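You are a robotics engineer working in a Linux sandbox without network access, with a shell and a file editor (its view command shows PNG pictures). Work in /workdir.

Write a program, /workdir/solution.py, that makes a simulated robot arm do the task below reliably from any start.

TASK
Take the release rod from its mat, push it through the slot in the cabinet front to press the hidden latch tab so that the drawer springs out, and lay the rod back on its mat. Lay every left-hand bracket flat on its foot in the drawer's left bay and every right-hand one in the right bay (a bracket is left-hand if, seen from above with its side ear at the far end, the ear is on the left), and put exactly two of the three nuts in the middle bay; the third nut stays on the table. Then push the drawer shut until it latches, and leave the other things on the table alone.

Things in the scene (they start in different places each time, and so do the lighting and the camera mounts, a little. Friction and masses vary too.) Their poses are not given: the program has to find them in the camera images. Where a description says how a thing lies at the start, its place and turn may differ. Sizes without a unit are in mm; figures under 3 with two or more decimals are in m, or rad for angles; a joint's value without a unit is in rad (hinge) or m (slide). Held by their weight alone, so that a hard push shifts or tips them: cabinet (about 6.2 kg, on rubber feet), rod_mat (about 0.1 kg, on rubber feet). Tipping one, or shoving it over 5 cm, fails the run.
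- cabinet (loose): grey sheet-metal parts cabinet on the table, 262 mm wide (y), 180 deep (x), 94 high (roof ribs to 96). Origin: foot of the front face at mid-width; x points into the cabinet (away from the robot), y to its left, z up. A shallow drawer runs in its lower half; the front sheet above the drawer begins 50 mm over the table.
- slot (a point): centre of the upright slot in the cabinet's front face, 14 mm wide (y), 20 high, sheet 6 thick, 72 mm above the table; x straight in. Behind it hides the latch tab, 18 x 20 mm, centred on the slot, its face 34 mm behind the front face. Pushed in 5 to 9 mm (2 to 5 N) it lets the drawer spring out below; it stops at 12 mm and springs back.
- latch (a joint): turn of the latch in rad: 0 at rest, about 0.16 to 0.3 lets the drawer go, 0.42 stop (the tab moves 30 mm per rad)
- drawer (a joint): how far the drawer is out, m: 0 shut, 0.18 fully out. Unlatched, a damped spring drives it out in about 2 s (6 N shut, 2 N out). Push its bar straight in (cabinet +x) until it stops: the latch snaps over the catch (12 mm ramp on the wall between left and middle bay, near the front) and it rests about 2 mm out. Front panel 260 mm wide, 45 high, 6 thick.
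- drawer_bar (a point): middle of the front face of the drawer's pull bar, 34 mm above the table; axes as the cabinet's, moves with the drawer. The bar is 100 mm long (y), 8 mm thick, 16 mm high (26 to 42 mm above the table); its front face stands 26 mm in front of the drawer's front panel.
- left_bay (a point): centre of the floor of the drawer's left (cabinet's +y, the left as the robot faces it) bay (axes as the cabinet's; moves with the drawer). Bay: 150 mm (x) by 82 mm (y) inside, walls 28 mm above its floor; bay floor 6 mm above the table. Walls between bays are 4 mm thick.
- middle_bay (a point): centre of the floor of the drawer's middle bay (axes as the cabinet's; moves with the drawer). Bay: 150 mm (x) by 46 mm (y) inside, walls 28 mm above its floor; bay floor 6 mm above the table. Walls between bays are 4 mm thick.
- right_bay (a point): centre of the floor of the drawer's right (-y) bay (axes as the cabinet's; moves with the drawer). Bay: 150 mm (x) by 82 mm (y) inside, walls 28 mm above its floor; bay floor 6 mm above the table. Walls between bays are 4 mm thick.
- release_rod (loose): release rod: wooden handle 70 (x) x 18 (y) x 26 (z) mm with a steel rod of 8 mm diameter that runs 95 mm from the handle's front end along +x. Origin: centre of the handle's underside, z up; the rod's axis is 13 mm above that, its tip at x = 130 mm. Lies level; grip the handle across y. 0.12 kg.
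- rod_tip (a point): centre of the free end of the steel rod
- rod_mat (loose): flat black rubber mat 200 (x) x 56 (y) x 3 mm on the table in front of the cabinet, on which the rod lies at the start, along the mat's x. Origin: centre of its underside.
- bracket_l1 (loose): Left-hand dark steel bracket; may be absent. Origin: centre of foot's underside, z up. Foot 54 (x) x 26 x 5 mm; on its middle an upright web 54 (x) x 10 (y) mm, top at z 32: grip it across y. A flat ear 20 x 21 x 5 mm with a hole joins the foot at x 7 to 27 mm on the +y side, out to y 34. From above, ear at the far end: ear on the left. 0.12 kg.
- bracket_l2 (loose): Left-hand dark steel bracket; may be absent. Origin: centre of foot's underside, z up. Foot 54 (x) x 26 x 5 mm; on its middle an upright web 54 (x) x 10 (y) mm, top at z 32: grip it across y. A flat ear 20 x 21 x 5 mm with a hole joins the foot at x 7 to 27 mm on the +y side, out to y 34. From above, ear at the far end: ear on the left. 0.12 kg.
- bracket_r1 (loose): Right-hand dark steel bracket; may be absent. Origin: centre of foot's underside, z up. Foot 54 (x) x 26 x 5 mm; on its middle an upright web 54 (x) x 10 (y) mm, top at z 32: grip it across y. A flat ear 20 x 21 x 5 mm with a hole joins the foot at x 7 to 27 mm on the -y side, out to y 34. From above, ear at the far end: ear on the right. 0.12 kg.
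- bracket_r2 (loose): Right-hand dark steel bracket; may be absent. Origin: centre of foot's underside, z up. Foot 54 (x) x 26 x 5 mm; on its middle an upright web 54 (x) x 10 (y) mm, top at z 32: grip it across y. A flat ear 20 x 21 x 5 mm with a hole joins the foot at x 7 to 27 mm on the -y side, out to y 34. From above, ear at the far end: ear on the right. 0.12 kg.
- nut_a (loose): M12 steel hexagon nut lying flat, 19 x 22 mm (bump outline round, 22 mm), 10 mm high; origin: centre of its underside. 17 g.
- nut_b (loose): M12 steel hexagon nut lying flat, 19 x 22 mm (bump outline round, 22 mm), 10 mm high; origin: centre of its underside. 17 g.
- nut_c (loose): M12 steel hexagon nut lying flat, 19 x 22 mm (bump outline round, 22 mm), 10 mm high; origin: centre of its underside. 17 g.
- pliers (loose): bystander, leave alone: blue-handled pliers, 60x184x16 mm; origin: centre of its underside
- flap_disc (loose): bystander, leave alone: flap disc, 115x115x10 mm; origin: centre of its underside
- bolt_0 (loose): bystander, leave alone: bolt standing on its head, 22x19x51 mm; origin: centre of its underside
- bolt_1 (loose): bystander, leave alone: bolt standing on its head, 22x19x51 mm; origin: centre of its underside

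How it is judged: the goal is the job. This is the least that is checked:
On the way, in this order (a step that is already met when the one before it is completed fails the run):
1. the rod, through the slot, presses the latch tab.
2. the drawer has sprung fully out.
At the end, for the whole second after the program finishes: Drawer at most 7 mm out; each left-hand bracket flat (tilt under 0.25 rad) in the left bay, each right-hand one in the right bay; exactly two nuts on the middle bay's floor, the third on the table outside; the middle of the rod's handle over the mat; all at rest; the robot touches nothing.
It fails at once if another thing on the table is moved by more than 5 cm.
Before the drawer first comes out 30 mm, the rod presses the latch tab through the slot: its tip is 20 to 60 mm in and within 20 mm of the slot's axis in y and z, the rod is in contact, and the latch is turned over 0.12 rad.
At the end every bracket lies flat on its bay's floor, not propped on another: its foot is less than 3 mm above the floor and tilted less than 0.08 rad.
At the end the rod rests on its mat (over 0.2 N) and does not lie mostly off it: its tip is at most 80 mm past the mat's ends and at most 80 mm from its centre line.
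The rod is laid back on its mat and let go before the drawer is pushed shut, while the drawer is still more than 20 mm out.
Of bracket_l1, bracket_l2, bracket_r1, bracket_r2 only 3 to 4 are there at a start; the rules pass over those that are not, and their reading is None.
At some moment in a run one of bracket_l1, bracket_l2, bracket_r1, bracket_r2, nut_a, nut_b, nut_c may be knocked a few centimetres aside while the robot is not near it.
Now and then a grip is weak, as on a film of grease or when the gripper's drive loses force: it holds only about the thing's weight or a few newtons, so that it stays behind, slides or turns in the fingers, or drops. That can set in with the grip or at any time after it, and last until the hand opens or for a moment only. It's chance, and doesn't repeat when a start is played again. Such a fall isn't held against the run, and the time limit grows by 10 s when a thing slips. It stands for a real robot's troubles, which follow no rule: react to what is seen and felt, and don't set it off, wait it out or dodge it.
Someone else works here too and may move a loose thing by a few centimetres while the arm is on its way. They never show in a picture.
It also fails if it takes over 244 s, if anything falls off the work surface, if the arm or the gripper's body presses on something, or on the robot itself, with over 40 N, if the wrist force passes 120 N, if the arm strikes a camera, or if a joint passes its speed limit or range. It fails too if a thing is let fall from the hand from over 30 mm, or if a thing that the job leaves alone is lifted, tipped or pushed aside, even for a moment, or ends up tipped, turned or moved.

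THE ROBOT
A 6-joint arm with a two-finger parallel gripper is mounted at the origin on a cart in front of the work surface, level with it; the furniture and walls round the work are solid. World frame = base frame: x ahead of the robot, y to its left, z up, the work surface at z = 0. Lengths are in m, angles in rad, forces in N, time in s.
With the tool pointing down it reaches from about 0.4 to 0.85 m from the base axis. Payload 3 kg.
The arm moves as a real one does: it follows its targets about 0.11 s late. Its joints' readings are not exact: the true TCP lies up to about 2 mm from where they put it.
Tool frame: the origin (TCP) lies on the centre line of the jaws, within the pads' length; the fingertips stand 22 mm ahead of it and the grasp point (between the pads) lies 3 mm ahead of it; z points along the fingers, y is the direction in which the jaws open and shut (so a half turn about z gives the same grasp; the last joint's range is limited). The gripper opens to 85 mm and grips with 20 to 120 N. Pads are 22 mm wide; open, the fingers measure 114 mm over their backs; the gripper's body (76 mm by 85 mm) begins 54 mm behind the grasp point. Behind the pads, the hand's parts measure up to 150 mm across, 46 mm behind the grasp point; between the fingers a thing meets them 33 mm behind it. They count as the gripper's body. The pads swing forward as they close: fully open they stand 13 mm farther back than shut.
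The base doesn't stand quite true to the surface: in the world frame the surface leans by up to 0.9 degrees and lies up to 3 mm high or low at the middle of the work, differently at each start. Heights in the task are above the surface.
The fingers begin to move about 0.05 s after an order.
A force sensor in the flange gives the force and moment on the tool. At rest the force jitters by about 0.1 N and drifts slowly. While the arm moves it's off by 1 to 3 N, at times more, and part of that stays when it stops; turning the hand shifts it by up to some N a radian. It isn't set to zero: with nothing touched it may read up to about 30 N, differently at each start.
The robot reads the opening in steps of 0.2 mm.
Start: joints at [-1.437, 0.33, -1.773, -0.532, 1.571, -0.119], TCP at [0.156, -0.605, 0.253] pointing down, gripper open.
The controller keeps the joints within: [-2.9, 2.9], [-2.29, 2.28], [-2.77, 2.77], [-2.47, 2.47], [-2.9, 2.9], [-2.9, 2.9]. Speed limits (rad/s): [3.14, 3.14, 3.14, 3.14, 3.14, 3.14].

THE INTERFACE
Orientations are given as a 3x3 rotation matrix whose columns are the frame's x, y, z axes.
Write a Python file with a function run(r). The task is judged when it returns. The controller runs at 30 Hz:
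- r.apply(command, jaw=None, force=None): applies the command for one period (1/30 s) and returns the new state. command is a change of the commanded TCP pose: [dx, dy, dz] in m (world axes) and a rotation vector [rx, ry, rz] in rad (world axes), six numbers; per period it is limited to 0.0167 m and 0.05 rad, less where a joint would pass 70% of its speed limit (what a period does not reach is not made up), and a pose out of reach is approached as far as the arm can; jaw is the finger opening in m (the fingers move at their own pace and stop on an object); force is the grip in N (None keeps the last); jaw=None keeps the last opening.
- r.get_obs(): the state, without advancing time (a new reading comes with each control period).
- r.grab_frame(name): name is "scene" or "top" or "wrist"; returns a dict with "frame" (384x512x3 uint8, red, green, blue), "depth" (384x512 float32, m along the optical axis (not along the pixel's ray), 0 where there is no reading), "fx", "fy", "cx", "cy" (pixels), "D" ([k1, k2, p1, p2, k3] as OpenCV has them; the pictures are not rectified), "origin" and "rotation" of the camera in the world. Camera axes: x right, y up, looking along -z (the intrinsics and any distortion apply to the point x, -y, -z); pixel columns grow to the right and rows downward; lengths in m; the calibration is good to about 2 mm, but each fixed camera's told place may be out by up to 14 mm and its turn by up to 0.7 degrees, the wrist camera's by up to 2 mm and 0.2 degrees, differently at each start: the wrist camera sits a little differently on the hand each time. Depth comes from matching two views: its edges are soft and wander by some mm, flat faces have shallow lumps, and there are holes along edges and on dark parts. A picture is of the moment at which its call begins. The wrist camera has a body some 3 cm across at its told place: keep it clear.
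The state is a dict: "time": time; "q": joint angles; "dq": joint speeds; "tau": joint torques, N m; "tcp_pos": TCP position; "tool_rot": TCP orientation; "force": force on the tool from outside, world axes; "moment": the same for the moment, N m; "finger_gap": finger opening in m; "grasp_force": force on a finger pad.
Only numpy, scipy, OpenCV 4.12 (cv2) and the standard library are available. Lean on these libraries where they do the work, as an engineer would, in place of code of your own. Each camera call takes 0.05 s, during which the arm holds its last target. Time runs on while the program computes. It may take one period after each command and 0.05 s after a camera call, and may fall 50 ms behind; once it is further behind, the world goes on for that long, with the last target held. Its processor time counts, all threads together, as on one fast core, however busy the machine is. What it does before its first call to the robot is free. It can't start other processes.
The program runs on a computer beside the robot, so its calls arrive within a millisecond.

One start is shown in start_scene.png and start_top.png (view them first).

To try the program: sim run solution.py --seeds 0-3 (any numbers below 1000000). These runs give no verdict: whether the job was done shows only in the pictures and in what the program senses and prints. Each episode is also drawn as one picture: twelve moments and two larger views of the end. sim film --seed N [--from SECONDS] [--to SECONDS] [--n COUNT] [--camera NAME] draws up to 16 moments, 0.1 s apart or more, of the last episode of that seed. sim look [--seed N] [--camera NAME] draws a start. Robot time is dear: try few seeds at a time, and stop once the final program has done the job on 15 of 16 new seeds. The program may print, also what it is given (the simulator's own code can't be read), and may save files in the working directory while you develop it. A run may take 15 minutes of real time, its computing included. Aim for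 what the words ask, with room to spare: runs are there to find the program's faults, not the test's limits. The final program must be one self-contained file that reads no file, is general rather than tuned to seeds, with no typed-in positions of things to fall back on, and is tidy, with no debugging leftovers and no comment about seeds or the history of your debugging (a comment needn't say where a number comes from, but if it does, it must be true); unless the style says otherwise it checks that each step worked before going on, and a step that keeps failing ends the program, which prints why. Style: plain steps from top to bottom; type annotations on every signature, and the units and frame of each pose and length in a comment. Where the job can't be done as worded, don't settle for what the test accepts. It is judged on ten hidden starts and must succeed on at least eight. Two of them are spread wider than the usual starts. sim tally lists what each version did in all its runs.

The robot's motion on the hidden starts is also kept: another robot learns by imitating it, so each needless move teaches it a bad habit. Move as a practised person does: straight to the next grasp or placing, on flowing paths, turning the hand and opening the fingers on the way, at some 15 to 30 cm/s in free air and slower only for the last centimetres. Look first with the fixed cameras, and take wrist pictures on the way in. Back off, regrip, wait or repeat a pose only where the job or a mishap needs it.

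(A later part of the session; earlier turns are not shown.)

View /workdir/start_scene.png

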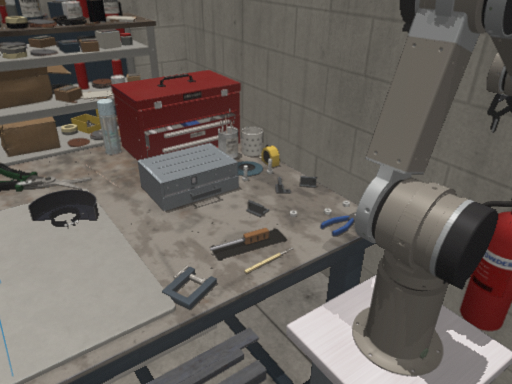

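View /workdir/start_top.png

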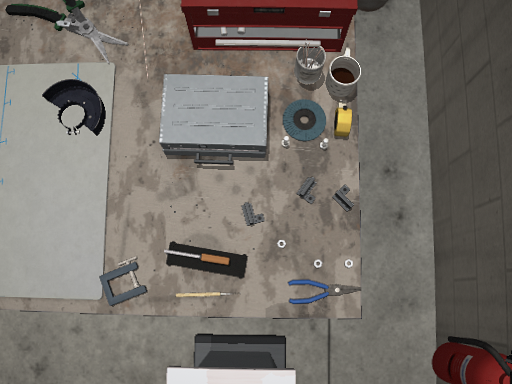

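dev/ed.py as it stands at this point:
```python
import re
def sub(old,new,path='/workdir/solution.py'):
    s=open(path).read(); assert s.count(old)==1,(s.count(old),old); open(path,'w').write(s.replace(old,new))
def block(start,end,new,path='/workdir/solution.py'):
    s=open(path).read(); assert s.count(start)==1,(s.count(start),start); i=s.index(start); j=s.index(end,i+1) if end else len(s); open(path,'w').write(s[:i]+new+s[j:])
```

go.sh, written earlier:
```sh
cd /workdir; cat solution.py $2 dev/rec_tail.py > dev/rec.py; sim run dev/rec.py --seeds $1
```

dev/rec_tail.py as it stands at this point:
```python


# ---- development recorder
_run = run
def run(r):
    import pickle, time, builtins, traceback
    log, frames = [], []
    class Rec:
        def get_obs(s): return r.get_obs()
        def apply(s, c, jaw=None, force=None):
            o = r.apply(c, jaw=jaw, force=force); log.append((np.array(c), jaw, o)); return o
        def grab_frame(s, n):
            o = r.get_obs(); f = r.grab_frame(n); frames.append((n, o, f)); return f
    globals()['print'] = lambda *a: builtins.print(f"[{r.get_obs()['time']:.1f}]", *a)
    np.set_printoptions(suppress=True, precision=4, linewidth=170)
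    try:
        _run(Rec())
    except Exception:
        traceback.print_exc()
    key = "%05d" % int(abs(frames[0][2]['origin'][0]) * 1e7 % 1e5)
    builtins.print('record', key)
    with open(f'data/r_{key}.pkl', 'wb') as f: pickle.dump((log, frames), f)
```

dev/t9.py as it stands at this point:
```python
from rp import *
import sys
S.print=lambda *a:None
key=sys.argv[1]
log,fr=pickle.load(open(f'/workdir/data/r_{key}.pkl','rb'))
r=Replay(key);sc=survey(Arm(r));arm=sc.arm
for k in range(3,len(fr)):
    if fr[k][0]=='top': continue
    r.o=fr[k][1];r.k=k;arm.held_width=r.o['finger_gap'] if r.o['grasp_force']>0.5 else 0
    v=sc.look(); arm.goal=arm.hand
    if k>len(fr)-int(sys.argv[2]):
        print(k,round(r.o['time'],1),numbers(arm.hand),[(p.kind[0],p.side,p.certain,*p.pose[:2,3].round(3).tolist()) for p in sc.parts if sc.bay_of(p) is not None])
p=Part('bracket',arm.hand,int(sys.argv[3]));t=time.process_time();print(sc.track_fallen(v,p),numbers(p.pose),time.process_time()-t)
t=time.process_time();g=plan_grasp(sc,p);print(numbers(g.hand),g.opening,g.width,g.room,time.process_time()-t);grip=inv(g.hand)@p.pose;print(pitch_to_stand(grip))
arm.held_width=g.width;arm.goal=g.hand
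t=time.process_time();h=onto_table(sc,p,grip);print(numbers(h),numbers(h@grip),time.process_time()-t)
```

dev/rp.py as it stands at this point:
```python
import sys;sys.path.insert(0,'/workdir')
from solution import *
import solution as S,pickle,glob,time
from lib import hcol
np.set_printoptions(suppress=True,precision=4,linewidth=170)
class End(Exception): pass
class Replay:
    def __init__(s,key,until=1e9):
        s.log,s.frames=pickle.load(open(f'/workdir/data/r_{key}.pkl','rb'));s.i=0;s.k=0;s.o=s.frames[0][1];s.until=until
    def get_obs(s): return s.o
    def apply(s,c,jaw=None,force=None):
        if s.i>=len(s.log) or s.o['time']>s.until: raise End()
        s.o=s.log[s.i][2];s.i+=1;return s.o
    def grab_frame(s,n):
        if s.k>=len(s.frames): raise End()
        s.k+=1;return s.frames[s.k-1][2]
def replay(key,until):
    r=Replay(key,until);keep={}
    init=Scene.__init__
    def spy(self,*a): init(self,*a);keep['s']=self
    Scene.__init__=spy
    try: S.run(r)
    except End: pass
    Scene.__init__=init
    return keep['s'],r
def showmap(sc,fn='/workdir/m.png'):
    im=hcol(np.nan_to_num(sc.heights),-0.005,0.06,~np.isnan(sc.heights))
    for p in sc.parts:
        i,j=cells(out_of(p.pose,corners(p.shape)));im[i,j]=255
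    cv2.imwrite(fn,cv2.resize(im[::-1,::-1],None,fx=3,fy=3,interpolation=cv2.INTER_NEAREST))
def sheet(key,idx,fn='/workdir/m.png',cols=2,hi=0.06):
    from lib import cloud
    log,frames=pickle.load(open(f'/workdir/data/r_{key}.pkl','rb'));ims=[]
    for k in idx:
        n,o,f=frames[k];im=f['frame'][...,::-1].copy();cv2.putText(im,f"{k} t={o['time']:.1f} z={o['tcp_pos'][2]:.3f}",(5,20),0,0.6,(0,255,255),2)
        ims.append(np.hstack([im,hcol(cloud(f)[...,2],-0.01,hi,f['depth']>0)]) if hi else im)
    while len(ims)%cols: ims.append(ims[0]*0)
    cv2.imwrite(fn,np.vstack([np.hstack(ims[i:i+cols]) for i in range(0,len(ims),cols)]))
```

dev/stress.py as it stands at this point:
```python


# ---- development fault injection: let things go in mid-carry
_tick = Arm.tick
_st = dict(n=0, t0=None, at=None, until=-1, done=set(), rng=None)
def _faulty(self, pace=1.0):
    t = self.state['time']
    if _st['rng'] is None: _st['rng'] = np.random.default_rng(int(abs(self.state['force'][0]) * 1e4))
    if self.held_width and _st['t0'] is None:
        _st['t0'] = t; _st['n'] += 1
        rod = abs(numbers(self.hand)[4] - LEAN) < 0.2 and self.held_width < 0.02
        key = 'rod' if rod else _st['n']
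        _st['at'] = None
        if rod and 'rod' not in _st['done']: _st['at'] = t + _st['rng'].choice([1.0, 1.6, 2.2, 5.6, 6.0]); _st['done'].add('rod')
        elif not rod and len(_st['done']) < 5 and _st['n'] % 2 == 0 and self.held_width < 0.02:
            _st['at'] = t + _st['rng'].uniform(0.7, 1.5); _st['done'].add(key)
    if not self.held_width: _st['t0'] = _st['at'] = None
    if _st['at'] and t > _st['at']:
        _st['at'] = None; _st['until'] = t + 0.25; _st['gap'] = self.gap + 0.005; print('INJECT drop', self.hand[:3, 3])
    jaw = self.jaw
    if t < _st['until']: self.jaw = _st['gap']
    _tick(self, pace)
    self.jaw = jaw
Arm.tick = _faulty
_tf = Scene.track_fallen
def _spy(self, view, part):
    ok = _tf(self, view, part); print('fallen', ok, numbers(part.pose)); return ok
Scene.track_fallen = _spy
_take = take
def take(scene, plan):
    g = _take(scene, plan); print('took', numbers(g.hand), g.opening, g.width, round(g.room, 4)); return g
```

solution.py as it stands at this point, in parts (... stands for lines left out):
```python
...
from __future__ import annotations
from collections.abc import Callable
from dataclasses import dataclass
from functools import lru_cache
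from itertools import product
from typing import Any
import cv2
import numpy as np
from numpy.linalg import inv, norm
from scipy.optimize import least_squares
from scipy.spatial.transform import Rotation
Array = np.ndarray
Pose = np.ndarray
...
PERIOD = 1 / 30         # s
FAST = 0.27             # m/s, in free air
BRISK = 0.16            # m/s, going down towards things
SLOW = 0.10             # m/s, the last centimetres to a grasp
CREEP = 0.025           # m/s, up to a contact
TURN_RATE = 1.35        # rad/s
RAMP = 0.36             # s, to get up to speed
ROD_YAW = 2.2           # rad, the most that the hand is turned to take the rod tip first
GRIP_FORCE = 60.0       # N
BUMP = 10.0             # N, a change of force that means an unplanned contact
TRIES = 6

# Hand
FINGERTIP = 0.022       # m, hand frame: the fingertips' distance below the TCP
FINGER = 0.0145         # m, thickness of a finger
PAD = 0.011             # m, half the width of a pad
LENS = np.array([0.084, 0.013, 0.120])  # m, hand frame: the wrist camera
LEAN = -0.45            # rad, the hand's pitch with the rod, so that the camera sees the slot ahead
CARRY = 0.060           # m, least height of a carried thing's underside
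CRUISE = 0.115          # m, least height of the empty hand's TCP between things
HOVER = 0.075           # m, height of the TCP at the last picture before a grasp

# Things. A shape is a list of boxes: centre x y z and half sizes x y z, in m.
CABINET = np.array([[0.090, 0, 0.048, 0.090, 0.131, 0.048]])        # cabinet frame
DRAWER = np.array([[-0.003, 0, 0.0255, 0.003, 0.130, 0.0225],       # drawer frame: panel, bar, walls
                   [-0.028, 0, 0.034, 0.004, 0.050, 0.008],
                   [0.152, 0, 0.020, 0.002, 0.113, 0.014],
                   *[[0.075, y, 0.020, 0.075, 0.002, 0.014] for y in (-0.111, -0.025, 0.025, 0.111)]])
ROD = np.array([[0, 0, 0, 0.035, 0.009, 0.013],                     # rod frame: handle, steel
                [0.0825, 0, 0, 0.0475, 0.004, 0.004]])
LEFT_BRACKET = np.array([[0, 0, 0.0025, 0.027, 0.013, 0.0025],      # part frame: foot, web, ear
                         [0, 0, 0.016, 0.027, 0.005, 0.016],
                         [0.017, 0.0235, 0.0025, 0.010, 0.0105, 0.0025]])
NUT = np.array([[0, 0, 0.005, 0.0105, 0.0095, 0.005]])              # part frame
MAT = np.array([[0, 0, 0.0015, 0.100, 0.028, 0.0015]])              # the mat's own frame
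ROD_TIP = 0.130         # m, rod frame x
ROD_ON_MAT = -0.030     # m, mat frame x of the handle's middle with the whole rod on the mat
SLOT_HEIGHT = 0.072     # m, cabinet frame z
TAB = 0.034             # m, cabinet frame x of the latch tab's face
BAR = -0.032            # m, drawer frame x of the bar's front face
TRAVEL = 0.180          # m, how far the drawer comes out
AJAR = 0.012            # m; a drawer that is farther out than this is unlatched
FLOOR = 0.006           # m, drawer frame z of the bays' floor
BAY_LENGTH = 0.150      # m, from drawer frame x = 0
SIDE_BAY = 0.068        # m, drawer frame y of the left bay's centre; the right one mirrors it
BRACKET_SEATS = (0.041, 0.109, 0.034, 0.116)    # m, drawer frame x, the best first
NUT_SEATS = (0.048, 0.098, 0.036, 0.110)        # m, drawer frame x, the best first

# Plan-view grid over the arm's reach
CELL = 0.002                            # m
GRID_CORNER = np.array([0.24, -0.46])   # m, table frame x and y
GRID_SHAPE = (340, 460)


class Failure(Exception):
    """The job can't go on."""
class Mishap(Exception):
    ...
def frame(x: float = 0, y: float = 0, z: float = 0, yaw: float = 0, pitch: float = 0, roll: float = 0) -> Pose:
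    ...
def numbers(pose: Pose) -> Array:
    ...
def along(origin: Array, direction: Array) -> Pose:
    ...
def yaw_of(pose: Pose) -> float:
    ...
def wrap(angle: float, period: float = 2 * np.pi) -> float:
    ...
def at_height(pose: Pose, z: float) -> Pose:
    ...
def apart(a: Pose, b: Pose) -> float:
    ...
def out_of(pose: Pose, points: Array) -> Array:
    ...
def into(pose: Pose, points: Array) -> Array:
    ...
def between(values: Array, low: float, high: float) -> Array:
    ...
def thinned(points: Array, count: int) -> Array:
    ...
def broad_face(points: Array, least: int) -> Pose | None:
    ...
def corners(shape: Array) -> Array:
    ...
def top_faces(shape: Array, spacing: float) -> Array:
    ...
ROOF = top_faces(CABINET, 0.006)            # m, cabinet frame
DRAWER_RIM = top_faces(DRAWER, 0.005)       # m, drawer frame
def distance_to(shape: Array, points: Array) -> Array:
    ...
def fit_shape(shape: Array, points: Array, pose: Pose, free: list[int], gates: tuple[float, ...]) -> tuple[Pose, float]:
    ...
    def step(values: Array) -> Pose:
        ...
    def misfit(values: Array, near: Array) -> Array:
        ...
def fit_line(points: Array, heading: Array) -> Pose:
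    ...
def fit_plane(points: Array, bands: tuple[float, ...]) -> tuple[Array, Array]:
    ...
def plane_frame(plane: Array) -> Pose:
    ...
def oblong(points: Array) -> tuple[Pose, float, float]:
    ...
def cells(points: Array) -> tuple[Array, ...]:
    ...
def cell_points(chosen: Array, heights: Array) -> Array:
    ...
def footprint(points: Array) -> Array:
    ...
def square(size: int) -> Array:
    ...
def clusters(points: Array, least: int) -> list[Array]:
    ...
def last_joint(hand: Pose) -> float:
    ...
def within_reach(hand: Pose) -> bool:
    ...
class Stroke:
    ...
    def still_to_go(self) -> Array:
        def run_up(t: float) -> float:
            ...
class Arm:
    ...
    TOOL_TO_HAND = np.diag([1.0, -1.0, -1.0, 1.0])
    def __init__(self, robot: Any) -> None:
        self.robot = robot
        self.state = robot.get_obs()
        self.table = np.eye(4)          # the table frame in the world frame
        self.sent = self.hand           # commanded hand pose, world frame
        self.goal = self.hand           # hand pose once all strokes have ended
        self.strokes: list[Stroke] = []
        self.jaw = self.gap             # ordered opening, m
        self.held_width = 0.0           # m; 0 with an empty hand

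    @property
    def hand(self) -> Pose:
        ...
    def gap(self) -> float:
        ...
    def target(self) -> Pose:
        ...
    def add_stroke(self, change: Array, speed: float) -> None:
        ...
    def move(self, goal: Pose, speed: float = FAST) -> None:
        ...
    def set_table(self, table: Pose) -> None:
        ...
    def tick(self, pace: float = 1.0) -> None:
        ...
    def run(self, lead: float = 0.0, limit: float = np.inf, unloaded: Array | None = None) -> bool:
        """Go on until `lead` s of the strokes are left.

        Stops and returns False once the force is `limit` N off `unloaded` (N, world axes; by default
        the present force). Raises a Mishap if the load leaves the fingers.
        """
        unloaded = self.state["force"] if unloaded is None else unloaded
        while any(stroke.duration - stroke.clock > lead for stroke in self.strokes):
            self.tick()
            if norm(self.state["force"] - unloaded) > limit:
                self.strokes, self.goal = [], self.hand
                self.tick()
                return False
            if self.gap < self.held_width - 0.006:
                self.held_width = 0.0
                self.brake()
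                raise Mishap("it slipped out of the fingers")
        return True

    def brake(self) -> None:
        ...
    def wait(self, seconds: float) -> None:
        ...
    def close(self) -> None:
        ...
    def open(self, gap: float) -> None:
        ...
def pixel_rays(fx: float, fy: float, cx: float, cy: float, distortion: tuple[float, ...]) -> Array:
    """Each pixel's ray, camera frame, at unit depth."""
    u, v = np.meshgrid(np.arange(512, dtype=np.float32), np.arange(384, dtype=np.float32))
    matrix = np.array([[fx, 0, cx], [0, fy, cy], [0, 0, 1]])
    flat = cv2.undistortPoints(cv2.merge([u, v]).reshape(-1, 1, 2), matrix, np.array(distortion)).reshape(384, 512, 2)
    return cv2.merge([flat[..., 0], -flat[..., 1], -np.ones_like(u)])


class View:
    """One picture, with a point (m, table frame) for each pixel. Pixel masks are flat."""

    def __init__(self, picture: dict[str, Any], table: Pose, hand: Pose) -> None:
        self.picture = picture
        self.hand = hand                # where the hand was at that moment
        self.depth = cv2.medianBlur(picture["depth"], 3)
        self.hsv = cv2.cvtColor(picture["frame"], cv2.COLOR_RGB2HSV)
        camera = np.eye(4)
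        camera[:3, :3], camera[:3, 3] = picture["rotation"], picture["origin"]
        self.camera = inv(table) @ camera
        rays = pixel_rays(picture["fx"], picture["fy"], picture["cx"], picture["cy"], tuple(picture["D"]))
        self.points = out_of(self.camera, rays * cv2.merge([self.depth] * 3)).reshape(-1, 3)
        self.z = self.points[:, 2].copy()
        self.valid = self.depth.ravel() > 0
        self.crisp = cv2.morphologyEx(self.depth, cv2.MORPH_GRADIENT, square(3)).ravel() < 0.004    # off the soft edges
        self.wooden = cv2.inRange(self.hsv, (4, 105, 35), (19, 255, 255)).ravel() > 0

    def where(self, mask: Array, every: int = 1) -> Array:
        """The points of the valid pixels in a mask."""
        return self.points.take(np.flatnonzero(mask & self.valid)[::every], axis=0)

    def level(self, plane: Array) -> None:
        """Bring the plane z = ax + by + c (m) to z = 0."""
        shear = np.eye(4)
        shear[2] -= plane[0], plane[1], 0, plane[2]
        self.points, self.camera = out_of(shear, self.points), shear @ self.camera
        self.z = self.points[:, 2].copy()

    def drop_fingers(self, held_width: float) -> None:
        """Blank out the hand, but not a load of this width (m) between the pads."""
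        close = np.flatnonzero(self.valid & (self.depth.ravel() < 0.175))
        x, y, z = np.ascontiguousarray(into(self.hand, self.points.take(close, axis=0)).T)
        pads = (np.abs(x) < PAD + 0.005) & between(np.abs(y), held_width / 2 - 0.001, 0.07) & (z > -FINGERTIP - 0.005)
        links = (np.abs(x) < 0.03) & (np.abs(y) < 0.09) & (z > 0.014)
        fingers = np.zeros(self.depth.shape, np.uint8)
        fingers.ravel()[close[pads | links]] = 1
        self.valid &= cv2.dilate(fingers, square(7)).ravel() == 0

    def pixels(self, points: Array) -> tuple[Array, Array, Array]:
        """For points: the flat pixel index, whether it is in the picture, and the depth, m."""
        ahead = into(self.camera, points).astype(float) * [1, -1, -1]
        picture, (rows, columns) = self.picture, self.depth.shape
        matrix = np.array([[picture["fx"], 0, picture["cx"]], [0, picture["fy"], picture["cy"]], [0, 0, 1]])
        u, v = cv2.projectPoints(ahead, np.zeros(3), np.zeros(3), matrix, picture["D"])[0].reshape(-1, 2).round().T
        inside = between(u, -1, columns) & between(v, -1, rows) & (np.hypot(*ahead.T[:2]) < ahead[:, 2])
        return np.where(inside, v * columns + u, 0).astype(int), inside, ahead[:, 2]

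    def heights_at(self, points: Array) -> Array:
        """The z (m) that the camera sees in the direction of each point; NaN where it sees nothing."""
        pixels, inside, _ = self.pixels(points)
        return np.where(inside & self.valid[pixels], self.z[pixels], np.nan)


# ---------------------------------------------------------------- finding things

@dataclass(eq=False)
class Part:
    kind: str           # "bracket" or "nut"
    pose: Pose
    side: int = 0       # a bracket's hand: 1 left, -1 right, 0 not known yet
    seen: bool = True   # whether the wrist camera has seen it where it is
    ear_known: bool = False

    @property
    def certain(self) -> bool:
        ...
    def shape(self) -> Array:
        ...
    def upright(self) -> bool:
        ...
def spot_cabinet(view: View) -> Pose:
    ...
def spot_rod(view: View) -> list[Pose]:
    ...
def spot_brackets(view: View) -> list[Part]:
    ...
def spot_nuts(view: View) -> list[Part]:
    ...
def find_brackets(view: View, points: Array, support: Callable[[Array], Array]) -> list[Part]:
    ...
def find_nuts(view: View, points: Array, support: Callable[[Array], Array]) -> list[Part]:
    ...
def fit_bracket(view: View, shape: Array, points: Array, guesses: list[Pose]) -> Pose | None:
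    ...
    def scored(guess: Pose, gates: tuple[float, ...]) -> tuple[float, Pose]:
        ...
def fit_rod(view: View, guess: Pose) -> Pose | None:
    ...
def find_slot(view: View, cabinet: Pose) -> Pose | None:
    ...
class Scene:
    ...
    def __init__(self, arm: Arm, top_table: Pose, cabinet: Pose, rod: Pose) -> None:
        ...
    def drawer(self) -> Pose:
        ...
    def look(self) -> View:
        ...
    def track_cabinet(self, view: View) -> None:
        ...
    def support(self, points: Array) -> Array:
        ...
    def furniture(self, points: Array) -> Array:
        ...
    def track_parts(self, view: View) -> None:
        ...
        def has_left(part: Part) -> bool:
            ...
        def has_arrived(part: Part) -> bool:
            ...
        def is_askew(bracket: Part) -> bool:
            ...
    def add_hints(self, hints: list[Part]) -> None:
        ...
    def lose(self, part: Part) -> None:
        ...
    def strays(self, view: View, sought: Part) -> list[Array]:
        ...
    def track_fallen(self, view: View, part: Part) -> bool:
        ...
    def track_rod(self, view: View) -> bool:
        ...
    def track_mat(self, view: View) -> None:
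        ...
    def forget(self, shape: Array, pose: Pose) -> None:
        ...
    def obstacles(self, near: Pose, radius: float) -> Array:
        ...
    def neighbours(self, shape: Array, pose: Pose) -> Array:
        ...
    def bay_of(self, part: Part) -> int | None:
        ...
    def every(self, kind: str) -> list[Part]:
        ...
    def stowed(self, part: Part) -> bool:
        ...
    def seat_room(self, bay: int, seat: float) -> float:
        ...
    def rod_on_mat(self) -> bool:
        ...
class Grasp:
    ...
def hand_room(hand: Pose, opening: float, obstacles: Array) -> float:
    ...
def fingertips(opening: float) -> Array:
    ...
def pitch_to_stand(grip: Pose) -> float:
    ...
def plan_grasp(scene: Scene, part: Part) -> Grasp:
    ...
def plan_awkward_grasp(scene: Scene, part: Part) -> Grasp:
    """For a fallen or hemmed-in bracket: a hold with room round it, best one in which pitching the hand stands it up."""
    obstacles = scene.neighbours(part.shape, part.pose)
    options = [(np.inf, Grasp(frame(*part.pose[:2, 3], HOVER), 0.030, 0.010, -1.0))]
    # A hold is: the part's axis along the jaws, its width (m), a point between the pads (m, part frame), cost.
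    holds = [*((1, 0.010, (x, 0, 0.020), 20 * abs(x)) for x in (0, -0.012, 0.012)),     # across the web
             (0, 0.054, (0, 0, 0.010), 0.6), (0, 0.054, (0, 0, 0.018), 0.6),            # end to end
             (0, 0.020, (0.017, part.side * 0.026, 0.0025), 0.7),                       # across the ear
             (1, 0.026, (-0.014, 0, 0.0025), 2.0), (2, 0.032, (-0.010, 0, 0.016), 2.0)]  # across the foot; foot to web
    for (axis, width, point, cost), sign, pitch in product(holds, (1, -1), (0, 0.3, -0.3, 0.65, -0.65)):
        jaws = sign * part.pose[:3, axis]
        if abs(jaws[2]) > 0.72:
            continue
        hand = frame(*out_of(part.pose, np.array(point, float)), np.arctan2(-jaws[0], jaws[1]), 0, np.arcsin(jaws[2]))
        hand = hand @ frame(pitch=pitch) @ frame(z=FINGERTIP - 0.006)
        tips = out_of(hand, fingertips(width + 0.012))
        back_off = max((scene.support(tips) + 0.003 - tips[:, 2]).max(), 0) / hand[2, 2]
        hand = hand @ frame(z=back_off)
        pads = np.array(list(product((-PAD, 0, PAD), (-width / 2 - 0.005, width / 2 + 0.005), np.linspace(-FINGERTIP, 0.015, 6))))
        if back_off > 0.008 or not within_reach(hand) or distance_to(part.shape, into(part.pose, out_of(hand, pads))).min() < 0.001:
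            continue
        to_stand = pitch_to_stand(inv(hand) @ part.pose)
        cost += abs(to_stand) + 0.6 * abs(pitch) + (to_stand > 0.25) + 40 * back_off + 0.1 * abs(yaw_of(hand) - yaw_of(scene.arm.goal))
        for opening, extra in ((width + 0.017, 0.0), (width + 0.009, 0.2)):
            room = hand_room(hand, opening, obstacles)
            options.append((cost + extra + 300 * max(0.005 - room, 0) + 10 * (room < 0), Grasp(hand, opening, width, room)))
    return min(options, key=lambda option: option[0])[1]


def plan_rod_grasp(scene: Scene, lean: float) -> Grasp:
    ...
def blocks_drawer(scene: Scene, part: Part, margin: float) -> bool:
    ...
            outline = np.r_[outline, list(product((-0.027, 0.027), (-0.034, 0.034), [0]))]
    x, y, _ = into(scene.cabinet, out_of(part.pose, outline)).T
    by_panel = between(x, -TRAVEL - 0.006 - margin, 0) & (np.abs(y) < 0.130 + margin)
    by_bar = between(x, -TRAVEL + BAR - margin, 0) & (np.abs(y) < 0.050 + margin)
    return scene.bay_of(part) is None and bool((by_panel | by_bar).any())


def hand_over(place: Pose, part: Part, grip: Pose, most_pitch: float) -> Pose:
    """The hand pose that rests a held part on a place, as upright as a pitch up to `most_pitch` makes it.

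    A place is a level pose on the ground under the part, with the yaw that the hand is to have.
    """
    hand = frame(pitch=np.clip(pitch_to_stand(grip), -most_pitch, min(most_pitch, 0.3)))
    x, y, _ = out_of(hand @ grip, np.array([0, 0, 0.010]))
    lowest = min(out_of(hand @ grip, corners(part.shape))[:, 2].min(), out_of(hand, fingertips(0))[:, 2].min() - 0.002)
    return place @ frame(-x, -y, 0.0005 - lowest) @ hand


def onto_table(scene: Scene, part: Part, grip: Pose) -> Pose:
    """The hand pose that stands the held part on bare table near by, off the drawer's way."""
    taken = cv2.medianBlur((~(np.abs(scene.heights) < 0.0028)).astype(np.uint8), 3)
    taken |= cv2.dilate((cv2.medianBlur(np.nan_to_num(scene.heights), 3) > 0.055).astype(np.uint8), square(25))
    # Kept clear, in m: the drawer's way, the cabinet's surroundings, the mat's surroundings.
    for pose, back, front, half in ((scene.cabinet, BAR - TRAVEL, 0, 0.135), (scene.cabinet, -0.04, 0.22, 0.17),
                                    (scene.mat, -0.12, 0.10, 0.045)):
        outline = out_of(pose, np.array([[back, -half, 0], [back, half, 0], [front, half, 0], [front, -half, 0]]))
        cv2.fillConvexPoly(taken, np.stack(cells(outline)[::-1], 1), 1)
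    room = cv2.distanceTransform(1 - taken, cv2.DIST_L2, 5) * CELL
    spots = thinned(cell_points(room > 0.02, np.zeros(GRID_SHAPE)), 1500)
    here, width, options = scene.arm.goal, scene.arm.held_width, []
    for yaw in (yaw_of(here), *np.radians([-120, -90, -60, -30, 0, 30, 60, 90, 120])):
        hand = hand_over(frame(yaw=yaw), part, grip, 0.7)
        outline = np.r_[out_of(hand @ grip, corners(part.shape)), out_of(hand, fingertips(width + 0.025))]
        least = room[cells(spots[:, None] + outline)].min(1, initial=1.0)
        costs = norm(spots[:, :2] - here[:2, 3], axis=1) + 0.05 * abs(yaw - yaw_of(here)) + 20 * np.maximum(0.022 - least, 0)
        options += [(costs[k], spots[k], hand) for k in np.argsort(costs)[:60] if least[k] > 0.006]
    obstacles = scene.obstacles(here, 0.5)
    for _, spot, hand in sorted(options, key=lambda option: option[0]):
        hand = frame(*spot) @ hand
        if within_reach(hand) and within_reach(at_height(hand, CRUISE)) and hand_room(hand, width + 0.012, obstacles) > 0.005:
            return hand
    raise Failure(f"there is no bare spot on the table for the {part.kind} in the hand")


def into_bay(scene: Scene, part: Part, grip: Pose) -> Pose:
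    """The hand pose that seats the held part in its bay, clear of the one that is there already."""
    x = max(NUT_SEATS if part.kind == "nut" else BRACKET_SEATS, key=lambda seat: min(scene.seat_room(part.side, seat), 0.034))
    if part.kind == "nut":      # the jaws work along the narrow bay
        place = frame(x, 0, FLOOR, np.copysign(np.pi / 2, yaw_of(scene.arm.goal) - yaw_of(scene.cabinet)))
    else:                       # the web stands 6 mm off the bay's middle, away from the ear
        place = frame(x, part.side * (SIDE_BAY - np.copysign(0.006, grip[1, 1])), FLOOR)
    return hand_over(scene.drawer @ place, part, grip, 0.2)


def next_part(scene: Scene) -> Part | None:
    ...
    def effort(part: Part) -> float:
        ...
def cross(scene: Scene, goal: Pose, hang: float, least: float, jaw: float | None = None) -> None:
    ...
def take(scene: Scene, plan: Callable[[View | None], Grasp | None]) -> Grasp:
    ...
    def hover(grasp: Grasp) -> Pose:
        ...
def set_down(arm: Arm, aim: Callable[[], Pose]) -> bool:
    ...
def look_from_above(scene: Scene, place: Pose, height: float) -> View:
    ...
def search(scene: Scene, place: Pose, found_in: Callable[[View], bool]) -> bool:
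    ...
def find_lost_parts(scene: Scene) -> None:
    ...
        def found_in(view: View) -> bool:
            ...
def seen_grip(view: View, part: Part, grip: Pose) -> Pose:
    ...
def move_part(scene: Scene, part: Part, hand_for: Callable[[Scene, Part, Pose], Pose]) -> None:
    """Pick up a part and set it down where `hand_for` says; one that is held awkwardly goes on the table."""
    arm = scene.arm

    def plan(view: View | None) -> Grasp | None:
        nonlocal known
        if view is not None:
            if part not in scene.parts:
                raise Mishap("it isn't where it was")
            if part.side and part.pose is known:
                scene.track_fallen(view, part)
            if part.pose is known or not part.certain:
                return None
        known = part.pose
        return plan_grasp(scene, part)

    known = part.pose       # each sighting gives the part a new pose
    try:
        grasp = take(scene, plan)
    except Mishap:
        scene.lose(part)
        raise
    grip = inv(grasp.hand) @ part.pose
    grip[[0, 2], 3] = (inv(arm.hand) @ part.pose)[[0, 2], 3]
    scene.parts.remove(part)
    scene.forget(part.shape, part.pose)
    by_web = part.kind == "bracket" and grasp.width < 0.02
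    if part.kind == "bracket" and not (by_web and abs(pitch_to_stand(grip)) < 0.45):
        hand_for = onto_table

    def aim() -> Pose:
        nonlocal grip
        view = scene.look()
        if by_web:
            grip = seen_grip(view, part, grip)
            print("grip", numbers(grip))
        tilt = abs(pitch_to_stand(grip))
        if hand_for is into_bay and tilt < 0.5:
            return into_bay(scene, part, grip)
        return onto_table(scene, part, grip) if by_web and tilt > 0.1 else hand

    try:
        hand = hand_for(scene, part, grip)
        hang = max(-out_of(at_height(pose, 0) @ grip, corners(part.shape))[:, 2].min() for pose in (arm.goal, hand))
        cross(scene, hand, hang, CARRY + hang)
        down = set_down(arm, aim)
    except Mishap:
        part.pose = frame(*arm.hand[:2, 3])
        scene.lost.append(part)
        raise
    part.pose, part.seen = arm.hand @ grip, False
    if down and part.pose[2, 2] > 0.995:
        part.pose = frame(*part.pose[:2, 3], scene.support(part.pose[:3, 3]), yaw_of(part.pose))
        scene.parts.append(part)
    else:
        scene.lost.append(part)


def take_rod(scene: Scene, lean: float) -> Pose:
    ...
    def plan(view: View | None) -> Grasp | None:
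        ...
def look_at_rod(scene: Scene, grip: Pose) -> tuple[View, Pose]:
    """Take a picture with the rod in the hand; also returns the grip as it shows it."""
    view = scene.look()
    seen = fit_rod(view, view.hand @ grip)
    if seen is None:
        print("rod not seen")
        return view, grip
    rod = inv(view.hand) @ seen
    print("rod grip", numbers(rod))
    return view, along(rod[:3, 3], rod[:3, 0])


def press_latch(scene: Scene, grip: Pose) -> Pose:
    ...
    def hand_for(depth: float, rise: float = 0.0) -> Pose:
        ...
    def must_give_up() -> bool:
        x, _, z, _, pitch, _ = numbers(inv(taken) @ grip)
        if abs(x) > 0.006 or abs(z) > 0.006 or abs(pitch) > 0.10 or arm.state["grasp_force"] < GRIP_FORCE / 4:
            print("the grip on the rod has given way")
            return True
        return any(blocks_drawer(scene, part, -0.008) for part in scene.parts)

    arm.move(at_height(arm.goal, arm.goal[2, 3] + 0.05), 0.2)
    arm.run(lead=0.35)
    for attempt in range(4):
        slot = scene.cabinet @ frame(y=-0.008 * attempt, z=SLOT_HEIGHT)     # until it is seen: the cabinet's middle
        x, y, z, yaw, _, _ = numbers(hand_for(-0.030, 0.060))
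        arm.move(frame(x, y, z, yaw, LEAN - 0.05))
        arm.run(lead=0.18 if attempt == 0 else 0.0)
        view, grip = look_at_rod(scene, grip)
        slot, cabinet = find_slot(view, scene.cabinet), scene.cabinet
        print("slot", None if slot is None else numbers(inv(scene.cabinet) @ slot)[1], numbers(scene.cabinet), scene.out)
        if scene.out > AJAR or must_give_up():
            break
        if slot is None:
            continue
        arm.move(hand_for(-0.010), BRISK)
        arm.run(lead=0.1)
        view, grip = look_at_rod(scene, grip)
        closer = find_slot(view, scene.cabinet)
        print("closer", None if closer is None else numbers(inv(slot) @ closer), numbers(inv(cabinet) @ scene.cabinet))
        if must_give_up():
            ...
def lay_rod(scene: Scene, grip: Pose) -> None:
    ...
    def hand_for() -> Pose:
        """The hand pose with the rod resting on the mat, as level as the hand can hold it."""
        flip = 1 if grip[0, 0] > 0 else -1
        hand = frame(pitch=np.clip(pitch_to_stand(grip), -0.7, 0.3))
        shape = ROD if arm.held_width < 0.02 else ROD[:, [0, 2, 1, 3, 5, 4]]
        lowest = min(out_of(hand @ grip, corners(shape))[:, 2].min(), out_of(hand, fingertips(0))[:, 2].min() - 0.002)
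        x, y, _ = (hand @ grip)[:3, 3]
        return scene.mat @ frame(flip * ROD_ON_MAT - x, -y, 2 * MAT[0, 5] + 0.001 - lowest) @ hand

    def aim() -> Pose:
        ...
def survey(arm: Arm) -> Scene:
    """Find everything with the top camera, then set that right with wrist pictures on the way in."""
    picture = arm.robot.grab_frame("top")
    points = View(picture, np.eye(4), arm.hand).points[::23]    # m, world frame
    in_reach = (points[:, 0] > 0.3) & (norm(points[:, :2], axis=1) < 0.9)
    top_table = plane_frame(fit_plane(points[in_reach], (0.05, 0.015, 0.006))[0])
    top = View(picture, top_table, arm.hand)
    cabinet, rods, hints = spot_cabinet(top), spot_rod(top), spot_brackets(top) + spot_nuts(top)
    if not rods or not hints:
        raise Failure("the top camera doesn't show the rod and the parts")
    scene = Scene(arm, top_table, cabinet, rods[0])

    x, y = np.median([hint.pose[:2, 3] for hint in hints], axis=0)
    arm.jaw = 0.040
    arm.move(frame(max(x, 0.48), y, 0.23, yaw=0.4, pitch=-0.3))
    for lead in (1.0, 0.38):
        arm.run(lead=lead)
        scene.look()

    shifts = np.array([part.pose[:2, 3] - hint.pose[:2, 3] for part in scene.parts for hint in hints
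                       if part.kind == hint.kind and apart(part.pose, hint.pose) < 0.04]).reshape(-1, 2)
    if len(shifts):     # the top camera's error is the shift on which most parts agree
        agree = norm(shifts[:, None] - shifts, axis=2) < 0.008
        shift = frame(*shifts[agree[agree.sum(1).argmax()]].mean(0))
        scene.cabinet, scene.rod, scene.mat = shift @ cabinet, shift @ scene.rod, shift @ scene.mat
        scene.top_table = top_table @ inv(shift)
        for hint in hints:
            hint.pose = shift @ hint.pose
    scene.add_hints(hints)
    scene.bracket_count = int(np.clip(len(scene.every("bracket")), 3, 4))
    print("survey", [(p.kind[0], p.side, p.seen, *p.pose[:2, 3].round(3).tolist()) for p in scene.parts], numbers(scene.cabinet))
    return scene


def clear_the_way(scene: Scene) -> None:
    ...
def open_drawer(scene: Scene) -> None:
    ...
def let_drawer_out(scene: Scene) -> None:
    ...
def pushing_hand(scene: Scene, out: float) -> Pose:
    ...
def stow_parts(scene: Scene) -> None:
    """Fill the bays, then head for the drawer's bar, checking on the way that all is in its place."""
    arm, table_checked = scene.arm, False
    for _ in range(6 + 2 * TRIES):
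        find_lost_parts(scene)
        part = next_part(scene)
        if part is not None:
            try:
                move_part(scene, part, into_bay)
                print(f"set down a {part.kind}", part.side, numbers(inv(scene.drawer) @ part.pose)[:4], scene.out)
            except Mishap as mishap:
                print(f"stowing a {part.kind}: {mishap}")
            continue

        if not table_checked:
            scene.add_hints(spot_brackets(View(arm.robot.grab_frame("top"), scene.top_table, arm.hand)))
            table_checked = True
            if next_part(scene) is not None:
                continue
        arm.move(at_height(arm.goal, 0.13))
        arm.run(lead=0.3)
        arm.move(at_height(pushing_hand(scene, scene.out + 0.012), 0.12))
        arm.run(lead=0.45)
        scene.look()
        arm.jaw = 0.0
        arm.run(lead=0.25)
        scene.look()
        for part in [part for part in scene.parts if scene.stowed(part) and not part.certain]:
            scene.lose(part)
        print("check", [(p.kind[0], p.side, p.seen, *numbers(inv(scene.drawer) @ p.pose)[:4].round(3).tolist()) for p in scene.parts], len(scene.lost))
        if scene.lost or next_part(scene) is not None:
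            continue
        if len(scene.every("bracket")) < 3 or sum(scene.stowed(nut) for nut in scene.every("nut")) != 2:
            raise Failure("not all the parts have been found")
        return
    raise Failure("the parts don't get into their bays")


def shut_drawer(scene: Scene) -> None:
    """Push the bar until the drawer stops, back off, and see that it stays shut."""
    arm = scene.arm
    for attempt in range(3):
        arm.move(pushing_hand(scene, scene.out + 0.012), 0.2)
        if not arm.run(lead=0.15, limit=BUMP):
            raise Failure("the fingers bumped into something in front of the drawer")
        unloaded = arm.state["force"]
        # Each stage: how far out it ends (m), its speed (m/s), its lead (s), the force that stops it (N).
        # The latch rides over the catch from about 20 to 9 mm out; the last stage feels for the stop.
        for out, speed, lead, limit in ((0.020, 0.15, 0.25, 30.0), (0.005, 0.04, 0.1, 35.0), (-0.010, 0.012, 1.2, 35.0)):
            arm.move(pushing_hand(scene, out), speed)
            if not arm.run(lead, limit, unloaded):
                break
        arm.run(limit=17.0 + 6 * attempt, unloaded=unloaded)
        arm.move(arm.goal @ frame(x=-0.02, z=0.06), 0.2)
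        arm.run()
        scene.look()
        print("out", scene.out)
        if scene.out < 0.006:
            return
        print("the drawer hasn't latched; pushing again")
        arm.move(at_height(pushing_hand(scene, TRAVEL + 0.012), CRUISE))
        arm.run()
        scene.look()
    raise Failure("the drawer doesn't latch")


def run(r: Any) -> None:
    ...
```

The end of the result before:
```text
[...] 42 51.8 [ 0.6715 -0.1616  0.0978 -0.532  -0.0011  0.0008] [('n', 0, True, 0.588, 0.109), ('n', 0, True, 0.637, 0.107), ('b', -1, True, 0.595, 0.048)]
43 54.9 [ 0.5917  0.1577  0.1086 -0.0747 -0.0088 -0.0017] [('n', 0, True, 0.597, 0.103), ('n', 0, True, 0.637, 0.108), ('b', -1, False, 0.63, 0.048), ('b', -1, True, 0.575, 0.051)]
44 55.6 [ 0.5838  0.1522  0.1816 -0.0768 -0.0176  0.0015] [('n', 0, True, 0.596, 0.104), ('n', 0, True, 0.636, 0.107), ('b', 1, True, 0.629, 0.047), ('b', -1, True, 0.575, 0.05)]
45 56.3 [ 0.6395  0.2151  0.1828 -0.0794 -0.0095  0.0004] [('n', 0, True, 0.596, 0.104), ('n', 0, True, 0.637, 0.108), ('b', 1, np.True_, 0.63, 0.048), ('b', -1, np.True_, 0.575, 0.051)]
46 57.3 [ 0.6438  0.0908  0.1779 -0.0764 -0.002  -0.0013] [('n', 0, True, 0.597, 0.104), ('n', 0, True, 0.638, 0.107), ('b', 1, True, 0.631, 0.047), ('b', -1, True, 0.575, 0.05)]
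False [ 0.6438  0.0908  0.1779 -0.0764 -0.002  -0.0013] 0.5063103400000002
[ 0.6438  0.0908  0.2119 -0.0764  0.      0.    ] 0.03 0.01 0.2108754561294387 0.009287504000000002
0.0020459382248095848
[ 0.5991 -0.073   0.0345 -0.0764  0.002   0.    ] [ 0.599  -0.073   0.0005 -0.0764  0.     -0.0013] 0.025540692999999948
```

```bash
cd /workdir/dev && cat > e10.py <<'E'
from ed import *
sub('''        cost += abs(to_stand) + 0.6 * abs(pitch) + (to_stand > 0.25) + 40 * back_off + 0.1 * abs(yaw_of(hand) - yaw_of(scene.arm.goal))
''','''        cost += 3 * abs(to_stand - np.clip(to_stand, *PITCHES)) + 0.5 * abs(to_stand) + 0.6 * abs(pitch) + 40 * back_off
        cost += 0.1 * abs(yaw_of(hand) - yaw_of(scene.arm.goal))
''')
sub('''CARRY = 0.060 ''','''PITCHES = (-0.7, 0.3)   # rad, the hand's range of pitch for setting a thing down on the table
CARRY = 0.060 ''')
sub("def hand_over(place: Pose, part: Part, grip: Pose, most_pitch: float) -> Pose:","def hand_over(place: Pose, part: Part, grip: Pose, pitches: tuple[float, float]) -> Pose:")
sub("as upright as a pitch up to `most_pitch` makes it.","as upright as a pitch in the range (rad) makes it.")
sub("np.clip(pitch_to_stand(grip), -most_pitch, min(most_pitch, 0.3))","np.clip(pitch_to_stand(grip), *pitches)")
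sub("hand_over(frame(yaw=yaw), part, grip, 0.7)","hand_over(frame(yaw=yaw), part, grip, PITCHES)")
sub("hand_over(scene.drawer @ place, part, grip, 0.2)","hand_over(scene.drawer @ place, part, grip, (-0.2, 0.2))")
sub("np.clip(pitch_to_stand(grip), -0.7, 0.3)","np.clip(pitch_to_stand(grip), *PITCHES)")
# where it slipped
sub('''        self.held_width = 0.0           # m; 0 with an empty hand
''','''        self.held_width = 0.0           # m; 0 with an empty hand
        self.slipped_at = self.hand     # hand pose when a load last left the fingers
''')
sub('''                self.held_width = 0.0
                self.brake()
''','''                self.held_width, self.slipped_at = 0.0, self.hand
                self.brake()
''')
sub("part.pose = frame(*arm.hand[:2, 3])","part.pose = frame(*arm.slipped_at[:2, 3])")
# tries per part
sub('''    ear_known: bool = False
''','''    ear_known: bool = False
    tries: int = 0      # how often the hand has gone for it
''')
sub('''    known = part.pose       # each sighting gives the part a new pose
''','''    if part.tries == TRIES:
        raise Failure(f"a {part.kind} isn't in its place after {TRIES} tries")
    part.tries += 1
    known = part.pose       # each sighting gives the part a new pose
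''')
# debugging prints
sub('''            print("grip", numbers(grip))
''','')
sub('''        print("rod not seen")
''','')
sub('''    print("rod grip", numbers(rod))
''','')
sub('''        print("slot", None if slot is None else numbers(inv(scene.cabinet) @ slot)[1], numbers(scene.cabinet), scene.out)
''','')
sub('''        print("closer", None if closer is None else numbers(inv(slot) @ closer), numbers(inv(cabinet) @ scene.cabinet))
''','')
sub('''    print("survey", [(p.kind[0], p.side, p.seen, *p.pose[:2, 3].round(3).tolist()) for p in scene.parts], numbers(scene.cabinet))
''','''    print(f"found {len(scene.every('bracket'))} brackets and {len(scene.every('nut'))} nuts")
''')
sub('''        print("check", [(p.kind[0], p.side, p.seen, *numbers(inv(scene.drawer) @ p.pose)[:4].round(3).tolist()) for p in scene.parts], len(scene.lost))
''','')
sub('''            raise Failure("not all the parts have been found")
''','''            raise Failure("not all the parts have been found")
        print(f"{len(scene.every('bracket'))} brackets and 2 nuts are seen flat in their bays")
''')
sub('''        print("out", scene.out)
        if scene.out < 0.006:
''','''        if scene.out < 0.006:
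            print(f"the drawer has latched, {scene.out * 1000:.0f} mm out")
''')
sub('''print(f"set down a {part.kind}", part.side, numbers(inv(scene.drawer) @ part.pose)[:4], scene.out)''',
    '''print(f"set a {part.kind} down {PLACES[scene.bay_of(part)]}")''')
sub('''
# Plan-view grid''','''PLACES = {1: "in the left bay", 0: "in the middle bay", -1: "in the right bay", None: "on the table"}

# Plan-view grid''')
E
python3 e10.py; python3 t9.py 94103s 1 1
cat > rec_tail.py <<'E'


# ---- development recorder and spies
_run = run
def _parts(scene): return [(p.kind[0], p.side, bool(p.certain), *p.pose[:2, 3].round(3).tolist()) for p in scene.parts]
_survey = survey
def survey(arm):
    s = _survey(arm); print('survey', _parts(s), numbers(s.cabinet)[[0, 1, 3]], numbers(s.rod)[[0, 1, 3]]); return s
_shut = shut_drawer
def shut_drawer(scene):
    print('check', [(p.kind[0], p.side, *numbers(inv(scene.drawer) @ p.pose)[:4].round(3).tolist()) for p in scene.parts]); _shut(scene)
_take0 = take
def take(scene, plan):
    g = _take0(scene, plan)
    if g.room < 0.006 or scene.arm.state['grasp_force'] < 30 or g.width > 0.0215 or abs(numbers(g.hand)[5]) > 0.01:
        print('  took', numbers(g.hand), round(g.opening, 3), g.width, 'room', round(g.room, 4), 'force', round(scene.arm.state['grasp_force'], 1))
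    return g
_tf = Scene.track_fallen
def _spy(self, view, part):
    ok = _tf(self, view, part); print('  fallen', ok, numbers(part.pose)); return ok
Scene.track_fallen = _spy
def run(r):
    import pickle, time, builtins, traceback
    log, frames = [], []
    class Rec:
        def get_obs(s): return r.get_obs()
        def apply(s, c, jaw=None, force=None):
            o = r.apply(c, jaw=jaw, force=force); log.append((np.array(c), jaw, o)); return o
        def grab_frame(s, n):
            o = r.get_obs(); f = r.grab_frame(n); frames.append((n, o, f)); return f
    globals()['print'] = lambda *a: builtins.print(f"[{r.get_obs()['time']:.1f}]", *a)
    np.set_printoptions(suppress=True, precision=4, linewidth=170)
    try:
        _run(Rec())
    except Exception:
        traceback.print_exc()
    key = "%05d" % int(abs(frames[0][2]['origin'][0]) * 1e7 % 1e5)
    builtins.print('record', key)
    packed = [(n, o, dict(f, frame=cv2.imencode('.png', f['frame'])[1],
                          depth=cv2.imencode('.png', np.clip(f['depth'] * 2e4 + 0.5, 0, 65535).astype(np.uint16))[1])) for n, o, f in frames[:120]]
    with open(f'data/r_{key}.pkl', 'wb') as f: pickle.dump((log, packed), f)
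E
python3 - <<'E'
import re
s=open('rp.py').read()
s=s.replace("class End(Exception): pass","""class End(Exception): pass
def load(key):
    log,fr=pickle.load(open(f'/workdir/data/r_{key}.pkl','rb'))
    for n,o,f in fr:
        if f['frame'].ndim<3:
            f['frame']=cv2.imdecode(f['frame'],1);f['depth']=(cv2.imdecode(f['depth'],-1)/2e4).astype(np.float32)
    return log,fr""")
s=s.replace("s.log,s.frames=pickle.load(open(f'/workdir/data/r_{key}.pkl','rb'))","s.log,s.frames=load(key)").replace("log,frames=pickle.load(open(f'/workdir/data/r_{key}.pkl','rb'))","log,frames=load(key)")
open('rp.py','w').write(s)
for fn in('t2.py','t9.py'):
    s=open(fn).read().replace("pickle.load(open(f'/workdir/data/r_{key}.pkl','rb'))","load(key)");open(fn,'w').write(s)
s=open('stress.py').read();s=s[:s.index('_tf = Scene')];open('stress.py','w').write(s)
E
rm ../data/r_06258.pkl ../data/r_94103.pkl ../data/r_92210.pkl; awk 'length>120' ../solution.py | wc -l
```

```text
True [0.5641 0.0139 0.0195 0.9656 0.0223 1.8607] 0.6458443200000001
[ 0.5862  0.0203  0.0586 -0.6121  0.2999 -0.0233] 0.037000000000000005 0.02 0.006190653566855019 0.02741222299999979
-1.5607464197330632
[ 0.588  -0.0781  0.0439 -1.5708 -0.7     0.    ] [ 0.571  -0.1034  0.0104  0.      0.      0.8607] 0.042417075999999554
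26
```

```bash
cd /workdir/dev && sed -i 's/^PITCHES = (-0.7, 0.3)/PITCHES = (-0.8, 0.3)/' ../solution.py && cat > stress2.py <<'E'


# ---- development fault injection: let brackets go over the drawer's walls
_tick = Arm.tick
_st = dict(n=0, until=-1, scene=None, armed=True)
_init = Scene.__init__
def _keep(self, *a): _init(self, *a); _st['scene'] = self
Scene.__init__ = _keep
def _faulty(self, pace=1.0):
    t, sc = self.state['time'], _st['scene']
    if sc and sc.out > 0.17 and 0.005 < self.held_width < 0.011 and _st['n'] < 3 and _st['armed'] and t > _st['until'] + 12:
        x, y, z = into(sc.drawer, self.hand[:3, 3])
        if 0 < x < 0.15 and abs(y) < 0.135 and z > 0.07:
            _st['n'] += 1; _st['until'] = t + 0.25; _st['gap'] = self.gap + 0.005; print('INJECT drop', x, y, z)
    jaw = self.jaw
    if t < _st['until']: self.jaw = _st['gap']
    _tick(self, pace)
    self.jaw = jaw
Arm.tick = _faulty
E
bash go.sh 8-9 dev/stress2.py
```

```text
seed 8: ran (85.98 s, 5.74 s of it while the program computed)
  peaks (forces smoothed over 0.04 s; joint_speed as a share of its limit): {'wrist_N': 40.99, 'joint_speed': 0.69}; upsets: ['cabinet was moved 16 mm at 10.2 s', 'nut_b knocked at 14.0 s']
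  printed:
    [2.4] found 4 brackets and 3 nuts
    [2.4] survey [('b', -1, True, 0.587, -0.279), ('b', 1, True, 0.591, -0.205), ('n', 0, True, 0.396, -0.157), ('n', 0, True, 0.5, -0.129), ('n', 0, True, 0.513, -0.225), ('b', 1, True, 0.614, -0.083), ('b', 0, False, 0.778, 0.357)] [0.7024 0.1199 0.0343] [0.4164 0.003  1.4206]
    [5.7] handling the rod: it slipped out of the fingers
    [15.7] the drawer is open and the rod is back on its mat
    [20.8] set a nut down in the middle bay
    [26.3] set a nut down in the middle bay
    [29.8] INJECT drop 0.0650353804008802 -0.12608817188563393 0.09357713244193092
    [30.4] stowing a bracket: it slipped out of the fingers
    [32.7]   took [0.5958 0.0654 0.04   0.0023 0.     0.    ] 0.03 0.01 room 0.0055 force 61.3
    [34.6] set a bracket down in the left bay
    [36.3] stowing a bracket: the wrist camera doesn't show it
    [37.8] stowing a bracket: the wrist camera doesn't show it
    [42.8] stowing a bracket: the fingers closed to 0 mm
    [46.6] INJECT drop 0.07499589300536258 -0.12923227578361837 0.09312611281213416
    [47.3] stowing a bracket: it slipped out of the fingers
    [48.1]   fallen True [ 0.6254  0.0654  0.0191 -2.9917  0.0246  1.8434]
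    [49.7]   fallen True [ 0.625   0.0644  0.0195 -2.917   0.015   1.8529]
    [50.0]   fallen True [ 0.6276  0.065   0.0195 -2.9159  0.0108  1.8579]
    [50.9]   took [ 0.6062  0.08    0.0563  1.7883  0.65   -0.0135] 0.037 0.02 room 0.0121 force 58.5
    [53.6] set a bracket down on the table
    [58.9] INJECT drop 0.10835228238658079 0.025237794706786568 0.09856569550887788
    [59.5] stowing a bracket: it slipped out of the fingers
    [66.2] set a bracket down in the right bay
    [68.9] stowing a bracket: the wrist camera doesn't show it
    [70.6] stowing a bracket: the wrist camera doesn't show it
    [71.6] stowing a bracket: the wrist camera doesn't show it
    [73.0] stowing a bracket: the wrist camera doesn't show it
    [74.2] stowing a bracket: the wrist camera doesn't show it
    [75.7] stowing a bracket: the wrist camera doesn't show it
    [76.8]   fallen False [ 0.7988  0.4029  0.     -2.8105  0.      0.    ]
    [78.2]   fallen False [ 0.7988  0.4029  0.     -2.8105  0.      0.    ]
    [78.9]   fallen False [ 0.7988  0.4029  0.     -2.8105  0.      0.    ]
    [81.0]   fallen True [0.6111 0.1057 0.0362 0.0282 1.4841 1.5493]
    [83.0]   fallen False [0.6111 0.1057 0.0362 0.0282 1.4841 1.5493]
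    [83.4]   fallen False [0.6111 0.1057 0.0362 0.0282 1.4841 1.5493]
    [83.5]   fallen False [0.6111 0.1057 0.0362 0.0282 1.4841 1.5493]
    [83.5] stowing a bracket: the wrist camera doesn't show it
    [83.5] stopped: the parts don't get into their bays
    record 61768
seed 9: ran (1.35 s)
  peaks (forces smoothed over 0.04 s; joint_speed as a share of its limit): {'wrist_N': 0.02, 'joint_speed': 0.0}
  printed:
    [0.1] stopped: the top camera doesn't show the cabinet
    record 69245
seed 8 drawn, picture: /workdir/pics/film_17_8.png
2 run
```

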